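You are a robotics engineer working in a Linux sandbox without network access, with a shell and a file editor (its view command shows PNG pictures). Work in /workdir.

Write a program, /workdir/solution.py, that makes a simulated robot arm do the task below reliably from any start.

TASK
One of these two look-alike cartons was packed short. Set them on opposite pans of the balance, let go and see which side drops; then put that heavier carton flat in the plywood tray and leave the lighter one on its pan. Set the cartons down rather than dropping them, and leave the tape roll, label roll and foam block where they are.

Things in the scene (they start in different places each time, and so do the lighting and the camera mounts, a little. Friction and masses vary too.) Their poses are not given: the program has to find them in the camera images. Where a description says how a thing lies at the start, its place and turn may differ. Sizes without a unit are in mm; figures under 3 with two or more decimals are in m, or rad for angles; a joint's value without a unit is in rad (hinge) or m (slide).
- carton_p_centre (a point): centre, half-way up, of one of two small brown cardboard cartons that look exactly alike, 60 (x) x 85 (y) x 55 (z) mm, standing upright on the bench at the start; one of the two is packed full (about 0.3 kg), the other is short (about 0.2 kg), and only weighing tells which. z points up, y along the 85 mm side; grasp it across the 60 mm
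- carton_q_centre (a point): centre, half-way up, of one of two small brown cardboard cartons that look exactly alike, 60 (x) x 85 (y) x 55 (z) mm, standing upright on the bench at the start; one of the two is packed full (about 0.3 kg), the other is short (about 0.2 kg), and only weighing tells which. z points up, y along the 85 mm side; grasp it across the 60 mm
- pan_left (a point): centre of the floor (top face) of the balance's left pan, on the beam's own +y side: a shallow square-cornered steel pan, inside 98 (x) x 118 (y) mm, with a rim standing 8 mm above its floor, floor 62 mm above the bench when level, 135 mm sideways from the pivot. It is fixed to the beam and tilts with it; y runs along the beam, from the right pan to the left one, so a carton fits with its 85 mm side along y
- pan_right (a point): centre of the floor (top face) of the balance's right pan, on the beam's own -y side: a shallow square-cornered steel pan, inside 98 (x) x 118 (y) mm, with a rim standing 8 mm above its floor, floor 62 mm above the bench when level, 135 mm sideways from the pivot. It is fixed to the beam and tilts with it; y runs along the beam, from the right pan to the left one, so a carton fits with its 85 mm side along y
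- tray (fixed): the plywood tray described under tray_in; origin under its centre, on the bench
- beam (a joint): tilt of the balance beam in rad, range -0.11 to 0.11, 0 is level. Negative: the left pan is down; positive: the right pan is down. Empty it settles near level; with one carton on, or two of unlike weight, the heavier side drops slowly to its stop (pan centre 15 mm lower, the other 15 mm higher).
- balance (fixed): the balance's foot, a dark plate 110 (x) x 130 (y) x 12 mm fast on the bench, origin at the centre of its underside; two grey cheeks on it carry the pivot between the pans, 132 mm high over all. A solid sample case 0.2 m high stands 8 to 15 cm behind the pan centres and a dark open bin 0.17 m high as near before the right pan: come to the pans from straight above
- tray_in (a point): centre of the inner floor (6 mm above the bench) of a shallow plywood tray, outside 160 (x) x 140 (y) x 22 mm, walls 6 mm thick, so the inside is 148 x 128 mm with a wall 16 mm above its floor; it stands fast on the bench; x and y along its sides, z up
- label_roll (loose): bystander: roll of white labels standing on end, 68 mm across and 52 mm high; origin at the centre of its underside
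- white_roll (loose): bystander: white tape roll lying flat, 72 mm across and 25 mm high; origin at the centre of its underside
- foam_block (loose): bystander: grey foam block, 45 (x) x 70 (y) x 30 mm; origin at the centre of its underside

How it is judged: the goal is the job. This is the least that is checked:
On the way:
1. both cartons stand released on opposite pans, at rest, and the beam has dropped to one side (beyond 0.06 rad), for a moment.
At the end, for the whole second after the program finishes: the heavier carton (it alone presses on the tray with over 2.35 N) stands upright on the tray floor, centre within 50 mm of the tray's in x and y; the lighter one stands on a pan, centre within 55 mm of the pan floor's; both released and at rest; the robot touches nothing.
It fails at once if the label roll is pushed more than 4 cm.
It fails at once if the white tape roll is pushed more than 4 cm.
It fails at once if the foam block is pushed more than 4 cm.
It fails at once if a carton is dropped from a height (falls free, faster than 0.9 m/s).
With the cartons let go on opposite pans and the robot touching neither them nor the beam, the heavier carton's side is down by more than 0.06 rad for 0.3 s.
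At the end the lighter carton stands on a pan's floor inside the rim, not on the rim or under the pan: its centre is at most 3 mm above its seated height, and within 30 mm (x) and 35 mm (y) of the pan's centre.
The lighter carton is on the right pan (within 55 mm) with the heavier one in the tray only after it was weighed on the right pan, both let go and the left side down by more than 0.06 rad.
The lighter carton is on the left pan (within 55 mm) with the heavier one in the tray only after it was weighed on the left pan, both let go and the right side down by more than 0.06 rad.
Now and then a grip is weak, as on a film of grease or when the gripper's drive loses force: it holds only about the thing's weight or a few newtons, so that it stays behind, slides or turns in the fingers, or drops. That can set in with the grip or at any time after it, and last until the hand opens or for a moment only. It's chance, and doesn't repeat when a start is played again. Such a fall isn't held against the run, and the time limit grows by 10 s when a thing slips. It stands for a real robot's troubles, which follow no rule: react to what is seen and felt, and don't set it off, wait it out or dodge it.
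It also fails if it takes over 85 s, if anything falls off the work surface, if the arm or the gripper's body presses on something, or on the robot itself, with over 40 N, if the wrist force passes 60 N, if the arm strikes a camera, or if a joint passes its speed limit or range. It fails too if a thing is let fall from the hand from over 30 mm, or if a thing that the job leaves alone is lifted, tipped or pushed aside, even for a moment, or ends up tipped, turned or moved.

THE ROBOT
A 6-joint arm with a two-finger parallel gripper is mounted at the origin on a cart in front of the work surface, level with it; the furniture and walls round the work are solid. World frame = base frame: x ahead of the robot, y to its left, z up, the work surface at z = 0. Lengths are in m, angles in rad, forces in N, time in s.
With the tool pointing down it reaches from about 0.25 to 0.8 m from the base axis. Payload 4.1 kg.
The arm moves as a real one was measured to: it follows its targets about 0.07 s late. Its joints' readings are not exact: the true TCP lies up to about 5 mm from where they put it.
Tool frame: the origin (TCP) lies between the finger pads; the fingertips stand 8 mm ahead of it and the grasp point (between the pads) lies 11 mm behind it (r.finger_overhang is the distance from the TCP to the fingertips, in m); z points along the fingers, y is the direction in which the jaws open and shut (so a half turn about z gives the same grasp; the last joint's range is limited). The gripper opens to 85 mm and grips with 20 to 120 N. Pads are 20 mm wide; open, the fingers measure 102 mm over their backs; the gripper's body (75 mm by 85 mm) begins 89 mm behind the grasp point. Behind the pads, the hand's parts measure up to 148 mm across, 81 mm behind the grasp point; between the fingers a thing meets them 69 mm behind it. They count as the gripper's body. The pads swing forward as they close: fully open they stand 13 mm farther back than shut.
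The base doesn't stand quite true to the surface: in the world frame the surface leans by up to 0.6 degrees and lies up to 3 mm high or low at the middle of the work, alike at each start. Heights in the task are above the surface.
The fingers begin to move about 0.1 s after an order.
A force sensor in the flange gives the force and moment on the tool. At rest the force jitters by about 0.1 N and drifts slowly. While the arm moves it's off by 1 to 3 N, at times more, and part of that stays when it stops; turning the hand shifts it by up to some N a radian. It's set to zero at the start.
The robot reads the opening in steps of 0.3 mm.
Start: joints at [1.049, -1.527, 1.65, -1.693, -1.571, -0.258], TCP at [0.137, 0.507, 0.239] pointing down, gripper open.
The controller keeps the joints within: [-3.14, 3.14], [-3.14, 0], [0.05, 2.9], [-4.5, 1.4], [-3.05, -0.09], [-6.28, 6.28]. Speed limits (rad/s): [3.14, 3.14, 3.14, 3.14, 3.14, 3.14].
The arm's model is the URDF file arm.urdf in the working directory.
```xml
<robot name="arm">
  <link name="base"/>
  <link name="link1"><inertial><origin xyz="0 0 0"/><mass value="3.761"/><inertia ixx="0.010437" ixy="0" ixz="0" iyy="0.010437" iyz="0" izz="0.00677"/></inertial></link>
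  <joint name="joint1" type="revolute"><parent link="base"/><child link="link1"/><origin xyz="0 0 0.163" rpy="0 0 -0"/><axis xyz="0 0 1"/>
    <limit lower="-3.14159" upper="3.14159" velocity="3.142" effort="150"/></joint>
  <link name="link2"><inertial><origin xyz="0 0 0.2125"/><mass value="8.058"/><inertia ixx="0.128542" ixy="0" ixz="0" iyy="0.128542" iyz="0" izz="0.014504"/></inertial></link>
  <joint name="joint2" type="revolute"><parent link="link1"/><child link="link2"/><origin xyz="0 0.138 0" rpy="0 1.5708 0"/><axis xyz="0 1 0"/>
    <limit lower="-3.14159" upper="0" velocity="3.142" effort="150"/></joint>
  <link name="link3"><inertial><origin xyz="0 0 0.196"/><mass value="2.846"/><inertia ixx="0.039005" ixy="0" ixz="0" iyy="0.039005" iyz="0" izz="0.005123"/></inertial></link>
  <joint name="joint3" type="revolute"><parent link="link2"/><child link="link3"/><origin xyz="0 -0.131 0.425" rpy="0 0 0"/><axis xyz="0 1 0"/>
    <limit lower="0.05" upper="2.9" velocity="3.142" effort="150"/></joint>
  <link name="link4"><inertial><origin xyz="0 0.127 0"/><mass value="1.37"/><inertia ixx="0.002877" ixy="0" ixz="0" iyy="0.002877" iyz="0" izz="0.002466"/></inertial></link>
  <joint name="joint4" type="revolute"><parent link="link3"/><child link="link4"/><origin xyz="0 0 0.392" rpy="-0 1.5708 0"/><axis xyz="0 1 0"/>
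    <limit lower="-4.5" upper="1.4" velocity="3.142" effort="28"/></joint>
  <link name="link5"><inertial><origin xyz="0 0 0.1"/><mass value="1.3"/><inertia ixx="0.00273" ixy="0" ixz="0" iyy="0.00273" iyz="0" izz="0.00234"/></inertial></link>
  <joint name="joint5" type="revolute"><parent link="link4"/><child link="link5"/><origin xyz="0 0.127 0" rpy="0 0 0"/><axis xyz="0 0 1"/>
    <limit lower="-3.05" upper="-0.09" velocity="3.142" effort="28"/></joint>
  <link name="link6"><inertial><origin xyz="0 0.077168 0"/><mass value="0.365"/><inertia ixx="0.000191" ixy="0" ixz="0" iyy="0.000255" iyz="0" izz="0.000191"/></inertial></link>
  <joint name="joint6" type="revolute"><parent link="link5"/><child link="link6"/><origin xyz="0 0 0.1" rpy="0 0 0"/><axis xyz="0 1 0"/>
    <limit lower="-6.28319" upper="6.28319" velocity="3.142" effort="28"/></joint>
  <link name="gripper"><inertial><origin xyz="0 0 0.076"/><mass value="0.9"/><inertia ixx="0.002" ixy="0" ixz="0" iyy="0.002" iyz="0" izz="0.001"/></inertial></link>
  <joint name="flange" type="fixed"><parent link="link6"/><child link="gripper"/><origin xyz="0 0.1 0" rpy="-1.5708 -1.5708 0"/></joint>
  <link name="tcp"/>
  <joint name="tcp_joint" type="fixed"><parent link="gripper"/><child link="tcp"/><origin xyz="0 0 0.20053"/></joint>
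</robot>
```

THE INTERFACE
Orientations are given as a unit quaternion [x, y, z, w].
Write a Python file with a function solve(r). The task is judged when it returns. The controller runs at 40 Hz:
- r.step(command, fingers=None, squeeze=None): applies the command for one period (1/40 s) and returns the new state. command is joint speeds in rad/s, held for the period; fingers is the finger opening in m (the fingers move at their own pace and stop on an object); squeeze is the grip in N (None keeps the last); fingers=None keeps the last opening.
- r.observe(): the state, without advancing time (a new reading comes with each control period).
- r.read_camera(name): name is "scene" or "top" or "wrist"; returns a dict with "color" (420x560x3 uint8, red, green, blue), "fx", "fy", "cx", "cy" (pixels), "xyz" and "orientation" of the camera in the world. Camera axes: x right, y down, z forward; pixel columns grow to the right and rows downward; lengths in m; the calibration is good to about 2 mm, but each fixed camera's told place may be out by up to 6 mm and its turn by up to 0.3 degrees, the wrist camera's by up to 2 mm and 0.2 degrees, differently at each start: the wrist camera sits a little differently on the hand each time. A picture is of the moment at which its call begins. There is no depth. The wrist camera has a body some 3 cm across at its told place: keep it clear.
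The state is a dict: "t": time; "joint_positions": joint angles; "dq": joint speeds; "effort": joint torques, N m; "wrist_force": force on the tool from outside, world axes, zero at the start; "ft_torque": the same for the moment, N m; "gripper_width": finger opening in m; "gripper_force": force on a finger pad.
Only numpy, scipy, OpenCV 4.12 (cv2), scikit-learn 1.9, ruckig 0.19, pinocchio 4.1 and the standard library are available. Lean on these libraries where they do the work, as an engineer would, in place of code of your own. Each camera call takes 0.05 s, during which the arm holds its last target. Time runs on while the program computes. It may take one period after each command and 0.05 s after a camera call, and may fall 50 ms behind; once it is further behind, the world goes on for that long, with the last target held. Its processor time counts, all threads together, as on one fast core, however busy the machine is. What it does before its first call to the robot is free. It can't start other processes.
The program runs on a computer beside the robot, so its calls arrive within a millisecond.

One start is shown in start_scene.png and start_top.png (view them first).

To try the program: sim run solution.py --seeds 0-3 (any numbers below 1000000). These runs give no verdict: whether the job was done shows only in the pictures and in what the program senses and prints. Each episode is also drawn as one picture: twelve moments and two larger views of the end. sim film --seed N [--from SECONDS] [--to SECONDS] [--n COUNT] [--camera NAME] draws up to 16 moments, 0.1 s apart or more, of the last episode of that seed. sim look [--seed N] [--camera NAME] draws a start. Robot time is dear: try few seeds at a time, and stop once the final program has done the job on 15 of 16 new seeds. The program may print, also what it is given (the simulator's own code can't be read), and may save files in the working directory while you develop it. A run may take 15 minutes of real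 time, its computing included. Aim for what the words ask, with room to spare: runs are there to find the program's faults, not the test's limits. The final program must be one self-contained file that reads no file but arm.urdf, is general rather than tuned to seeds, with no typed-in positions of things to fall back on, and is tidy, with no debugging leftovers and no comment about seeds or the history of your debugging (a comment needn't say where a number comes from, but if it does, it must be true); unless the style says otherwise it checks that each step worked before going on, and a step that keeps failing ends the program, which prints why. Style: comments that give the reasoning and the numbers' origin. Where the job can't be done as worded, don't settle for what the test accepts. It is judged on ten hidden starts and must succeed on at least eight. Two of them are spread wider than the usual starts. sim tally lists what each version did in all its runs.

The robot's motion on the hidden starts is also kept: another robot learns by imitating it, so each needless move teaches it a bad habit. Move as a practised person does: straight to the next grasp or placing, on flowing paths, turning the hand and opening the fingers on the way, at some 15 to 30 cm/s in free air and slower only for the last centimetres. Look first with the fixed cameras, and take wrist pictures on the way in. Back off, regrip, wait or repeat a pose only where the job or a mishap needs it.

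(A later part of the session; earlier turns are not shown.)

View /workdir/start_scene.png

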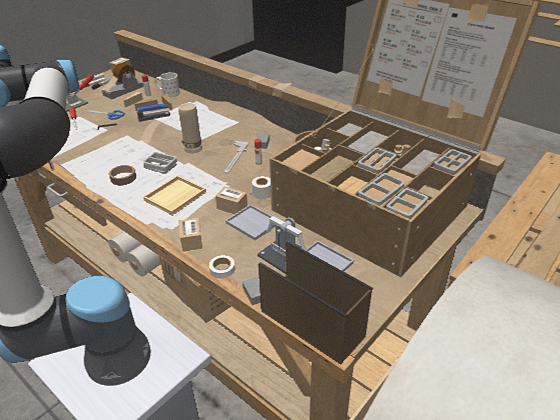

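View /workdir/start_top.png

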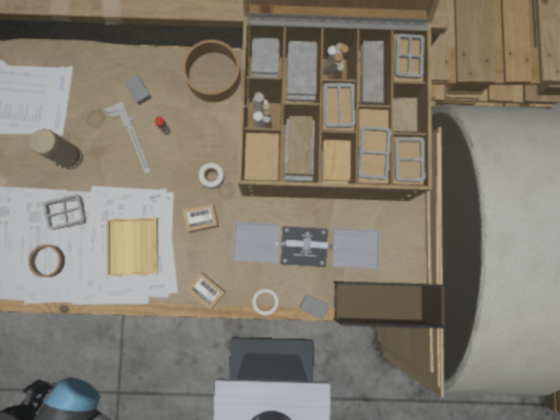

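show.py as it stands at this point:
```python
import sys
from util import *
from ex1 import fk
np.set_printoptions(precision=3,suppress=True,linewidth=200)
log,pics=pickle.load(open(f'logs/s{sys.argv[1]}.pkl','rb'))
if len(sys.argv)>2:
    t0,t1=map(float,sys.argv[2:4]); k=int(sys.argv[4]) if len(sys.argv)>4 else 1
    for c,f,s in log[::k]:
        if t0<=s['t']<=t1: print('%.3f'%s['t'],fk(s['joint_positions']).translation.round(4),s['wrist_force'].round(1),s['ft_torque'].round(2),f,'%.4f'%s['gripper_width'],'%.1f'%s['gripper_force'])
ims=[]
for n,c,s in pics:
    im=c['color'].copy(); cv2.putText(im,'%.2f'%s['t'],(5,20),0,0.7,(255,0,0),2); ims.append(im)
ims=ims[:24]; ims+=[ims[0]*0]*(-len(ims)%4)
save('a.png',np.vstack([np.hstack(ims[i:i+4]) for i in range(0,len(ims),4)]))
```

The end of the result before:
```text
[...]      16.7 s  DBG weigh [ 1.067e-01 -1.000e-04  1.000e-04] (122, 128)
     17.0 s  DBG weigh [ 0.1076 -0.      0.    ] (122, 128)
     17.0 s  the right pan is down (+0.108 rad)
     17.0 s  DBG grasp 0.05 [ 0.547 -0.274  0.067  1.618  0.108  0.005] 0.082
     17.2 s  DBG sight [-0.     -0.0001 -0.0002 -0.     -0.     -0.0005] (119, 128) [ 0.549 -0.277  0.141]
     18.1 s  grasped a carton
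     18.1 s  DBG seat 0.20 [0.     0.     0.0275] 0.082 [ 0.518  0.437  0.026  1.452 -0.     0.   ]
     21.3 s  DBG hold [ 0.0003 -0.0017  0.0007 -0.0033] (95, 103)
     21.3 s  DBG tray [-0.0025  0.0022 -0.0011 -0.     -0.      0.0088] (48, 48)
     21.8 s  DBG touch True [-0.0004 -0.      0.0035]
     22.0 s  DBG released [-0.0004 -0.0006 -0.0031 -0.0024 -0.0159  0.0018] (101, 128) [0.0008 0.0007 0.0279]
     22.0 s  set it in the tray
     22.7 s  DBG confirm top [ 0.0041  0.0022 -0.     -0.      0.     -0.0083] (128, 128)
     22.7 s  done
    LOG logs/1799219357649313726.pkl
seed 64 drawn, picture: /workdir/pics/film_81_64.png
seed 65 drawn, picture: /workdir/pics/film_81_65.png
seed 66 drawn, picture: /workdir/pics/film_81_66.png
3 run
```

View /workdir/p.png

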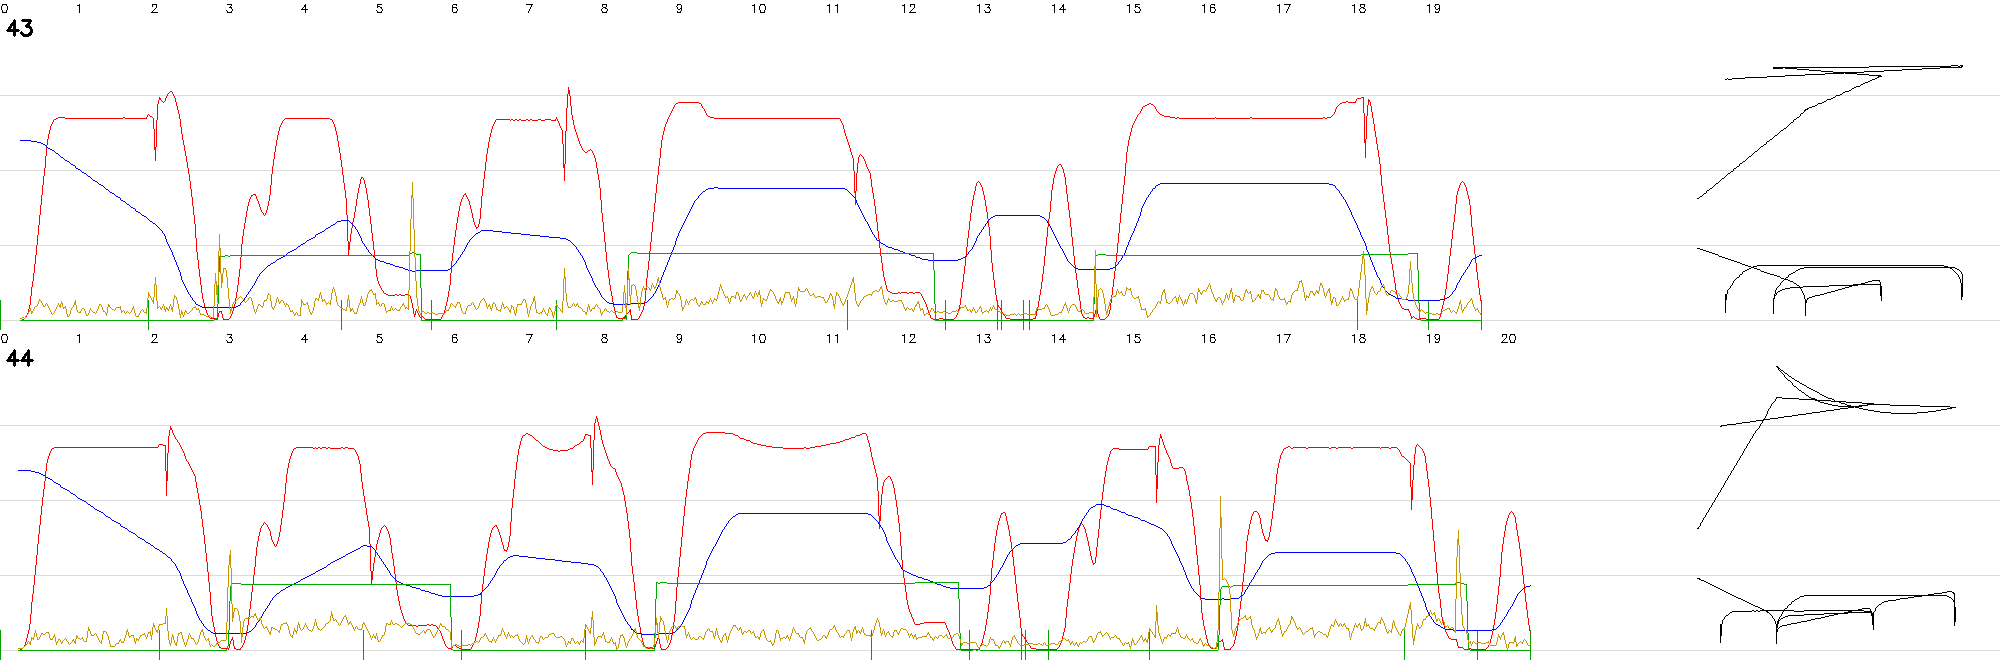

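```bash
cd /workdir && python show.py 64 && cp a.png a64.png && python show.py 65 && cp a.png a65.png; cat mock.py replay.py util.py; sim tally | tail -4
```

View /workdir/a64.png

```text
import sys,io,contextlib
from util import *
import time, solution as S
inv={v:k for k,v in (l.split() for l in open('seedmap.txt'))}
class R:
    def __init__(s,d): s.d=d; s.q=np.array([1.049,-1.527,1.65,-1.693,-1.571,-0.258]); s.t=0; s.w=.085; s.dq=np.zeros(6); s.Q=[]; s.v=0
    def observe(s): return dict(t=s.t,joint_positions=s.q.copy(),dq=s.dq,wrist_force=np.zeros(3),gripper_width=s.w,gripper_force=44.)
    def step(s,c,fingers=None,squeeze=None):
        s.q=s.q+c/40; s.t+=.025; s.v=max(s.v,np.abs(c).max()); s.Q.append(s.q)
        if fingers: s.w+=np.clip(max(fingers,.0582)-s.w,-.004,.004)
        return s.observe()
    def read_camera(s,n): return s.d['top']
S.View.refine0=S.View.refine
class V:
    def refine(s,e,p,*a,**k): return p,S.Fit(np.zeros(6),99,99)
S.Arm.look=lambda s:V()
S.Job.check_hold=S.Job.check_place=lambda *a:True
S.Job.still_there=lambda *a:True
def unc(s,c): 
    s.view_from_above=s.view_from_above; s.view_from_above(c.pose[:3,3]+.02*S.EY,.17); c.vague=False
S.Job.uncover=unc
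def weigh(s):
    s.withdraw(); s.bench.tilt=H*.11; s.heavy,=[c for c in s.bench.cartons if c.side==-H]
S.Job.weigh=weigh
def rec(s): raise S.Failure('recover')
S.Job.recover=rec
pr=S.plan_route
def plan(*a):
    t=time.process_time(); p=pr(*a); routes.append('%.2f/%.1fs/%dms'%(p[:,2].max(),len(p)/40,1000*(time.process_time()-t))); return p
S.plan_route=plan
files=sorted(glob.glob('data/c_*.pkl'))
for k,f in enumerate(files):
    name=inv.get(f,'i%d'%k)
    if len(sys.argv)>1 and name not in sys.argv[1:]: continue
    d=pickle.load(open(f,'rb')); H=1 if k%2 else -1; r=R(d); routes=[]; o=io.StringIO()
    with contextlib.redirect_stdout(o): S.solve(r)
    L=o.getvalue().splitlines()
    print(name,'%.1f'%r.t,'v%.1f'%r.v,[l.split()[4] for l in L if 'DBG grasp' in l],[l.split()[4] for l in L if 'DBG seat' in l],'pull'*sum('pull' in l for l in L),'R1st'*('right' in [l for l in L if 'set it' in l or 'giving' in l][0]),*routes[1:],[l for l in L if 'mishap' in l or 'giving' in l])
    if len(sys.argv)>1: print(o.getvalue())
import sys
from util import *
import solution as S
class Rp:
    def __init__(s,sd): s.log,s.pics=pickle.load(open(f'logs/s{sd}.pkl','rb')); s.i=0; s.j=0
    def observe(s): return s.pics[0][2] if s.i==0 else s.log[s.i-1][2]
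    def step(s,*a,**k): s.i+=1; return s.log[s.i-1][2]
    def read_camera(s,n): s.j+=1; assert s.pics[s.j-1][0]==n; return s.pics[s.j-1][1]
def replay(sd):
    j=S.Job(Rp(sd))
    try: j.run()
    except (S.Failure,IndexError,AssertionError) as e: print('END',repr(e))
    return j
import pickle,glob,numpy as np,cv2
from scipy.spatial.transform import Rotation as Rot
def load(): return [pickle.load(open(f,'rb')) for f in sorted(glob.glob('data/c_*.pkl'))]
def proj(c,P):
    R=Rot.from_quat(c['orientation']).as_matrix(); p=(np.asarray(P)-c['xyz'])@R
    return np.stack([c['fx']*p[...,0]/p[...,2]+c['cx'],c['fy']*p[...,1]/p[...,2]+c['cy']],-1)
def rect(c,z,x=(0.2,0.75),y=(-0.5,0.6),res=0.001):
    X,Y=np.meshgrid(np.arange(x[1],x[0],-res),np.arange(y[1],y[0],-res),indexing='ij')
    uv=proj(c,np.stack([X,Y,0*X+z],-1)).astype(np.float32)
    return cv2.remap(c['color'],uv[...,0],uv[...,1],cv2.INTER_CUBIC)
def save(n,im): cv2.imwrite(n,im[...,::-1])
def seed(s):
    m=dict(l.split() for l in open('seedmap.txt')); return pickle.load(open(m[str(s)],'rb'))
def crop(c,P,h,size=480):
    u,v=proj(c,np.array(P)); k=size/(2*h)
    return cv2.warpAffine(c['color'],np.array([[k,0,size/2-k*u],[0,k,size/2-k*v]]),(size,size),flags=cv2.INTER_CUBIC)
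version 9, dev.py: 4 runs, on seeds 60-63; peak wrist force 25 N, highest fall 54 mm, largest shift of a thing to be left alone 44 mm
version 10, dev.py: 2 runs, on seeds 43-44; peak wrist force 13 N, highest fall 2 mm, largest shift of a thing to be left alone 0 mm
version 11, dev.py: 3 runs, on seeds 64-66; peak wrist force 14 N, highest fall 60 mm, largest shift of a thing to be left alone 0 mm
The program as it stands hasn't run.
```

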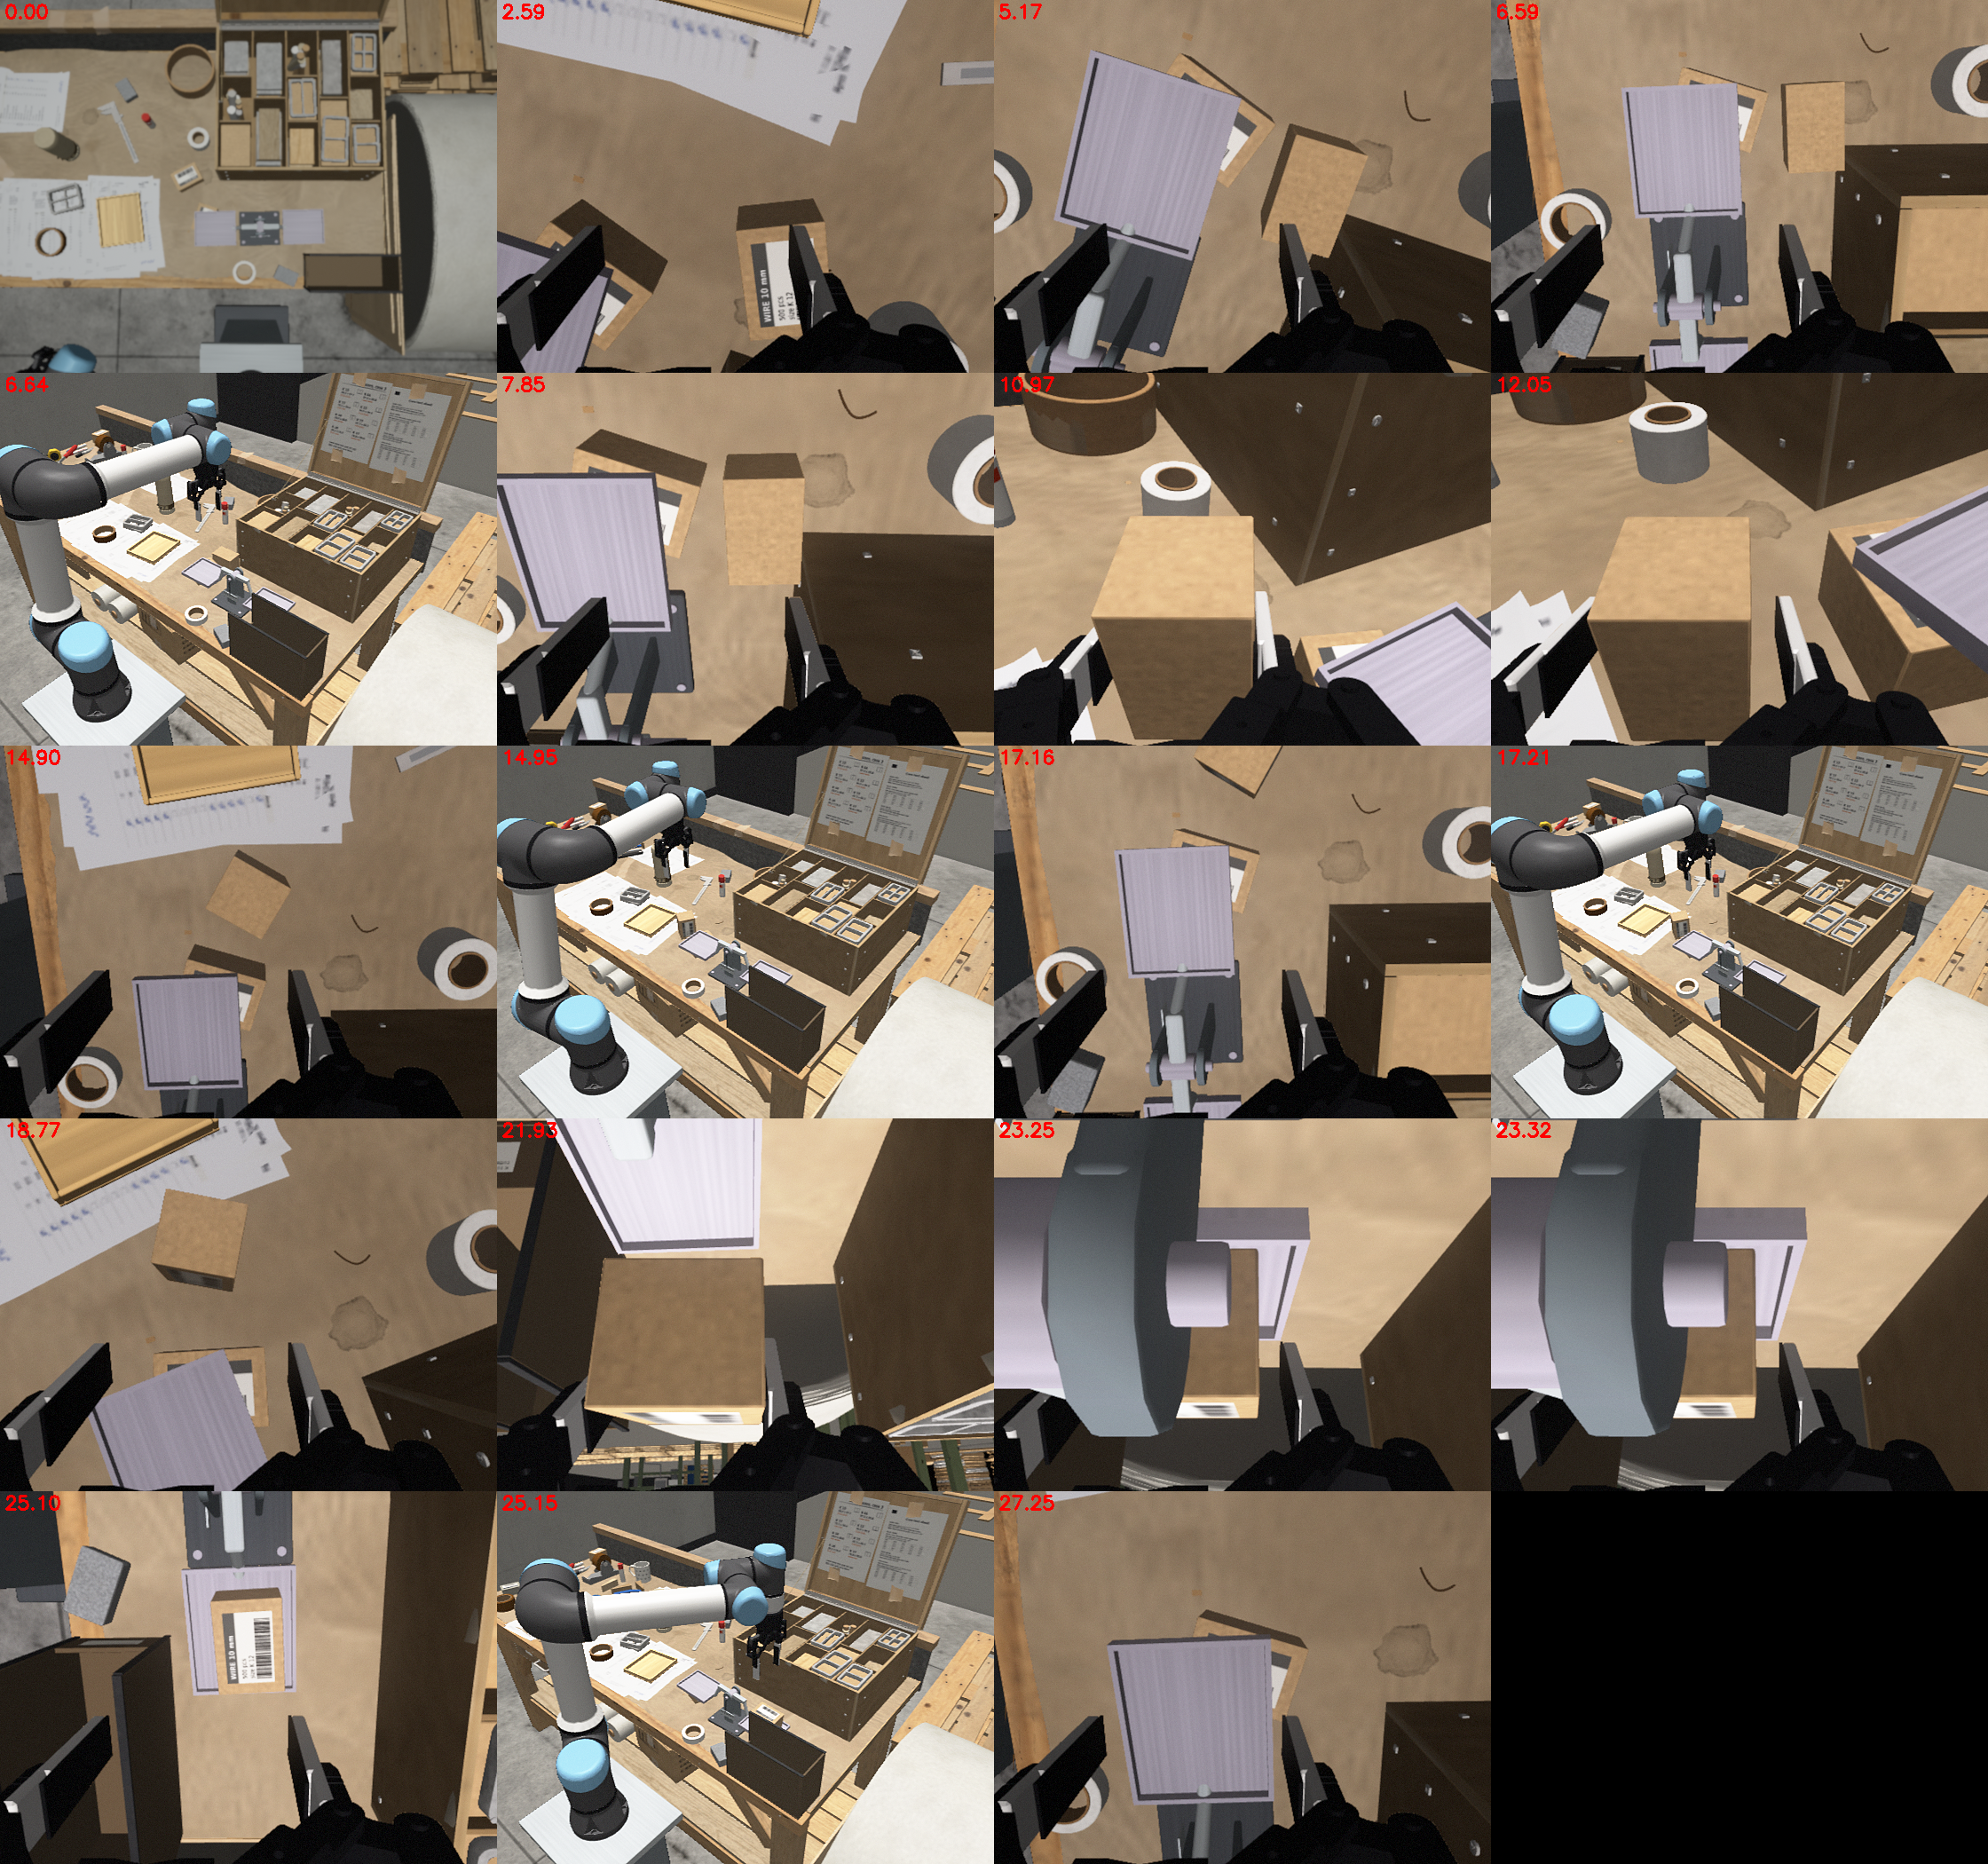

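```bash
cd /workdir && cat > t1.py <<'E'
from replay import *
import itertools
np.set_printoptions(precision=3,suppress=True,linewidth=200)
j=replay(64); b=j.bench; c=j.carton; obs=b.obstacles(c); pose=b.box(c).pose
print(pose,b.balance,b.tilt)
for k,o in enumerate(obs): print(k,o.pose[:3,3],o.half)
rows=[]
for g in S.GRASPS:
    tool=pose@g.pose; st=S.to_stance(tool)
    line=[tool@S.frame(-k*S.EZ) for k in (0,.02,.05)]
    gp=S.gaps(line,S.hand_balls(g.opening),obs).min(0)
    rows.append((gp.min(),gp.argmin(),g.cost,g.opening,st,j.arm.reaches(st) if gp.min()>-.003 else None))
rows.sort(key=lambda r:-r[0])
for r in rows[:20]: print(r)
pickle.dump((b,j.arm.path,j.arm.target),open('b64.pkl','wb'))
E
python t1.py | tail -50
```

```bash
cd /workdir && cat > t2.py <<'E'
from replay import *
np.set_printoptions(precision=3,suppress=True,linewidth=200)
pr=S.plan_route; cf=S.conflict
def plan(*a):
    L=[]
    def c(path,*x):
        t=cf(path,*x)
        if t: L.append((path[t[0]],path[:,2].max(),t[1].pose[:3,3],t[1].half))
        return t
    S.conflict=c
    try: return pr(*a)
    except S.Mishap:
        print(a[:4])
        for l in L: print(*l)
        pickle.dump(a,open('r65.pkl','wb')); sys.exit()
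    finally: S.conflict=cf
S.plan_route=plan
replay(65)
E
python t2.py | tail -50
```

```text
 23.2 s  DBG released [-0.     0.003 -0.003 -0.001 -0.009  0.016] (64, 128) [0.008 0.001 0.026]
 23.2 s  mishap: the carton is not properly in its place
 23.3 s  DBG stayed [-0.001  0.008 -0.002  0.    -0.     0.018] (59, 128)
 25.1 s  found it again [[-0.998  0.057  0.01   0.525]
 [-0.057 -0.992 -0.109 -0.159]
 [ 0.004 -0.11   0.994  0.071]]
DBG tucked 366102.88
 27.2 s  DBG uncover Fit(step=array([ 0.002,  0.   , -0.   , -0.   ,  0.   ,  0.023]), good=51, seen=53) [0.54  0.148 0.025] 1.2566370614359172
END Failure('there is no room to grasp the carton')
[[ 0.287 -0.958  0.     0.542]
 [ 0.958  0.287  0.     0.149]
 [-0.     0.     1.     0.025]
 [ 0.     0.     0.     1.   ]] [[ 0.999 -0.045  0.     0.517]
 [ 0.045  0.999  0.    -0.024]
 [ 0.     0.     1.    -0.003]
 [ 0.     0.     0.     1.   ]] 0.11
0 [0.51  0.115 0.076] [0.053 0.063 0.006]
1 [ 0.522 -0.153  0.047] [0.053 0.063 0.006]
2 [ 0.516 -0.021  0.087] [0.009 0.072 0.032]
3 [ 0.517 -0.024  0.063] [0.034 0.022 0.066]
4 [ 0.517 -0.024  0.003] [0.055 0.065 0.006]
5 [ 0.     0.    -0.502] [2.  2.  0.5]
6 [0.54  0.425 0.009] [0.08  0.07  0.011]
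7 [ 0.744 -0.14   0.098] [0.075 0.254 0.1  ]
8 [ 0.362 -0.306  0.083] [0.075 0.168 0.085]
9 [ 0.52  -0.308  0.133] [0.15  0.063 0.135]
10 [0.377 0.025 0.01 ] [0.036 0.036 0.013]
11 [0.801 0.173 0.024] [0.034 0.034 0.026]
12 [ 0.366 -0.106  0.013] [0.022 0.035 0.015]
13 [ 0.53  -0.155  0.072] [0.03  0.043 0.028]
(np.float64(0.004327943816781045), np.int64(0), 5.35, 0.082, array([ 0.521,  0.155,  0.019, -0.291, -0.325, -1.087]), np.False_)
(np.float64(0.004327943816781045), np.int64(0), 5.85, 0.072, array([ 0.521,  0.155,  0.019, -0.291, -0.325, -1.087]), np.False_)
(np.float64(0.0020944844782352454), np.int64(0), 3.7800000000000002, 0.072, array([0.58 , 0.137, 0.02 , 2.851, 0.06 , 0.201]), np.True_)
(np.float64(0.0019328653626143931), np.int64(0), 4.655, 0.072, array([0.58 , 0.137, 0.027, 2.851, 0.06 , 0.201]), np.True_)
(np.float64(0.0013537642434239393), np.int64(0), 4.6, 0.082, array([ 0.521,  0.155,  0.025, -0.291, -0.325, -1.087]), np.False_)
(np.float64(0.0013537642434239393), np.int64(0), 4.6, 0.082, array([ 0.521,  0.155,  0.025,  2.851, -0.325, -1.087]), np.False_)
(np.float64(0.0013537642434239393), np.int64(0), 5.1, 0.072, array([ 0.521,  0.155,  0.025, -0.291, -0.325, -1.087]), np.False_)
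(np.float64(0.0013537642434239393), np.int64(0), 5.1, 0.072, array([ 0.521,  0.155,  0.025,  2.851, -0.325, -1.087]), np.False_)
(np.float64(0.0012986167445778844), np.int64(0), 4.53, 0.072, array([0.58 , 0.137, 0.014, 2.851, 0.06 , 0.201]), np.True_)
(np.float64(0.0010743612274527557), np.int64(0), 3.2800000000000002, 0.082, array([0.58 , 0.137, 0.02 , 2.851, 0.06 , 0.201]), np.True_)
(np.float64(0.0010732110440731055), np.int64(0), 4.03, 0.082, array([0.58 , 0.137, 0.014, 2.851, 0.06 , 0.201]), np.True_)
(np.float64(0.0006340172886848449), np.int64(0), 4.155, 0.082, array([0.58 , 0.137, 0.027, 2.851, 0.06 , 0.201]), np.True_)
(np.float64(0.0005365865118801593), np.int64(0), 5.53, 0.072, array([0.58 , 0.137, 0.034, 2.851, 0.06 , 0.201]), np.True_)
(np.float64(0.00048489895462989867), np.int64(0), 5.475, 0.082, array([ 0.521,  0.155,  0.032, -0.291, -0.325, -1.087]), np.False_)
(np.float64(0.00048489895462989867), np.int64(0), 5.475, 0.082, array([ 0.521,  0.155,  0.032,  2.851, -0.325, -1.087]), np.False_)
(np.float64(-0.0008562292158603669), np.int64(0), 5.03, 0.082, array([0.58 , 0.137, 0.034, 2.851, 0.06 , 0.201]), np.True_)
(np.float64(-0.000859589979052543), np.int64(0), 4.816666666666666, 0.082, array([ 0.529,  0.152,  0.019, -0.291, -0.325, -1.087]), np.False_)
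(np.float64(-0.000859589979052543), np.int64(0), 5.316666666666666, 0.072, array([ 0.529,  0.152,  0.019, -0.291, -0.325, -1.087]), np.False_)
(np.float64(-0.001352085627615452), np.int64(0), 5.975, 0.072, array([ 0.521,  0.155,  0.032, -0.291, -0.325, -1.087]), np.False_)
(np.float64(-0.001352085627615452), np.int64(0), 5.975, 0.072, array([ 0.521,  0.155,  0.032,  2.851, -0.325, -1.087]), np.False_)
```

```text
  1.8 s  DBG sight [ 0.001 -0.    -0.004  0.     0.     0.015] (99, 102) [0.347 0.272 0.132]
  2.7 s  grasped a carton
  2.7 s  DBG seat 0.83 [ 0.    -0.002  0.028] 0.082 [ 0.521 -0.191  0.081  1.723  0.     0.   ]
  5.0 s  DBG hold [-0.002 -0.001 -0.001  0.   ] (102, 104)
  5.0 s  DBG balance True [ 0.001 -0.004 -0.001] -0.007
  6.0 s  DBG touch True [ 0.    -0.001  0.   ]
  6.2 s  DBG released [-0.     0.     0.    -0.005 -0.021  0.001] (114, 114) [-0.    -0.002  0.028]
  6.2 s  set it on the right pan
DBG tucked 317299.72
  8.3 s  DBG uncover Fit(step=array([ 0.001, -0.   , -0.   ,  0.   ,  0.   ,  0.013]), good=30, seen=30) [0.499 0.102 0.026] -1.4660765716752373
  8.3 s  DBG grasp 5.16 [ 0.54   0.107  0.021  3.259 -0.025  0.208] 0.082
(array([0.477, 0.106, 0.17 , 1.571, 0.   , 0.   ]), array([ 0.54 ,  0.107,  0.021,  3.259, -0.025,  0.208]), array([-0.019, -0.002, -0.088]), np.float64(0.0))
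[ 0.54   0.107  0.071  3.253 -0.024  0.207] 0.17 [0.479 0.077 0.077] [0.053 0.063 0.006]
[ 0.54   0.107  0.065  3.259 -0.025  0.208] 0.17 [0.479 0.077 0.077] [0.053 0.063 0.006]
[ 0.54   0.107  0.065  3.259 -0.025  0.208] 0.17 [0.479 0.077 0.077] [0.053 0.063 0.006]
[ 0.54   0.107  0.065  3.259 -0.025  0.208] 0.17 [0.479 0.077 0.077] [0.053 0.063 0.006]
[ 0.54   0.107  0.071  3.259 -0.025  0.208] 0.17 [0.479 0.077 0.077] [0.053 0.063 0.006]
[ 0.54   0.107  0.067  3.259 -0.025  0.208] 0.17 [0.479 0.077 0.077] [0.053 0.063 0.006]
[ 0.54   0.107  0.067  3.259 -0.025  0.208] 0.17 [0.479 0.077 0.077] [0.053 0.063 0.006]
[ 0.54   0.107  0.066  3.259 -0.025  0.208] 0.17 [0.479 0.077 0.077] [0.053 0.063 0.006]
[ 0.54   0.107  0.06   3.259 -0.025  0.208] 0.17 [0.479 0.077 0.077] [0.053 0.063 0.006]
[ 0.54   0.107  0.059  3.259 -0.025  0.208] 0.17 [0.479 0.077 0.077] [0.053 0.063 0.006]
[ 0.54   0.107  0.066  3.259 -0.025  0.208] 0.17 [0.479 0.077 0.077] [0.053 0.063 0.006]
[ 0.54   0.107  0.072  3.259 -0.025  0.208] 0.17 [0.479 0.077 0.077] [0.053 0.063 0.006]
[ 0.54   0.107  0.061  3.259 -0.025  0.208] 0.18078012641929914 [0.479 0.077 0.077] [0.053 0.063 0.006]
[ 0.54   0.107  0.067  3.259 -0.025  0.208] 0.18078012641929914 [0.479 0.077 0.077] [0.053 0.063 0.006]
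[ 0.54   0.107  0.067  3.259 -0.025  0.208] 0.19278012641929915 [0.479 0.077 0.077] [0.053 0.063 0.006]
[ 0.54   0.107  0.067  3.259 -0.025  0.208] 0.19278012641929915 [0.479 0.077 0.077] [0.053 0.063 0.006]
[ 0.54   0.107  0.066  3.259 -0.025  0.208] 0.20478012641929916 [0.479 0.077 0.077] [0.053 0.063 0.006]
[ 0.54   0.107  0.06   3.259 -0.025  0.208] 0.20478012641929916 [0.479 0.077 0.077] [0.053 0.063 0.006]
[ 0.54   0.107  0.059  3.259 -0.025  0.208] 0.21678012641929917 [0.479 0.077 0.077] [0.053 0.063 0.006]
[ 0.54   0.107  0.066  3.259 -0.025  0.208] 0.21678012641929917 [0.479 0.077 0.077] [0.053 0.063 0.006]
[ 0.54   0.107  0.068  3.259 -0.025  0.208] 0.22878012641929918 [0.479 0.077 0.077] [0.053 0.063 0.006]
[ 0.54   0.107  0.061  3.259 -0.025  0.208] 0.2407801264192992 [0.479 0.077 0.077] [0.053 0.063 0.006]
[ 0.54   0.107  0.067  3.259 -0.025  0.208] 0.2407801264192992 [0.479 0.077 0.077] [0.053 0.063 0.006]
[ 0.54   0.107  0.067  3.259 -0.025  0.208] 0.2527801264192992 [0.479 0.077 0.077] [0.053 0.063 0.006]
[ 0.54   0.107  0.067  3.259 -0.025  0.208] 0.2527801264192992 [0.479 0.077 0.077] [0.053 0.063 0.006]
[ 0.54   0.107  0.066  3.259 -0.025  0.208] 0.2647801264192992 [0.479 0.077 0.077] [0.053 0.063 0.006]
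[ 0.54   0.107  0.06   3.259 -0.025  0.208] 0.2647801264192992 [0.479 0.077 0.077] [0.053 0.063 0.006]
[ 0.54   0.107  0.059  3.259 -0.025  0.208] 0.2767801264192993 [0.479 0.077 0.077] [0.053 0.063 0.006]
[ 0.54   0.107  0.066  3.259 -0.025  0.208] 0.2767801264192993 [0.479 0.077 0.077] [0.053 0.063 0.006]
[ 0.54   0.107  0.067  3.259 -0.025  0.208] 0.28878012641929923 [0.479 0.077 0.077] [0.053 0.063 0.006]
[ 0.54   0.107  0.067  3.259 -0.025  0.208] 0.3007801264192992 [0.479 0.077 0.077] [0.053 0.063 0.006]
[ 0.54   0.107  0.06   3.259 -0.025  0.208] 0.3007801264192992 [0.479 0.077 0.077] [0.053 0.063 0.006]
[ 0.54   0.107  0.06   3.259 -0.025  0.208] 0.3127801264192992 [0.479 0.077 0.077] [0.053 0.063 0.006]
[ 0.54   0.107  0.06   3.259 -0.025  0.208] 0.3127801264192992 [0.479 0.077 0.077] [0.053 0.063 0.006]
[ 0.54   0.107  0.06   3.259 -0.025  0.208] 0.3247801264192992 [0.479 0.077 0.077] [0.053 0.063 0.006]
[ 0.54   0.107  0.066  3.259 -0.025  0.208] 0.3247801264192992 [0.479 0.077 0.077] [0.053 0.063 0.006]
[ 0.54   0.107  0.061  3.259 -0.025  0.208] 0.3367801264192992 [0.479 0.077 0.077] [0.053 0.063 0.006]
[ 0.54   0.107  0.068  3.259 -0.025  0.208] 0.3367801264192992 [0.479 0.077 0.077] [0.053 0.063 0.006]
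```

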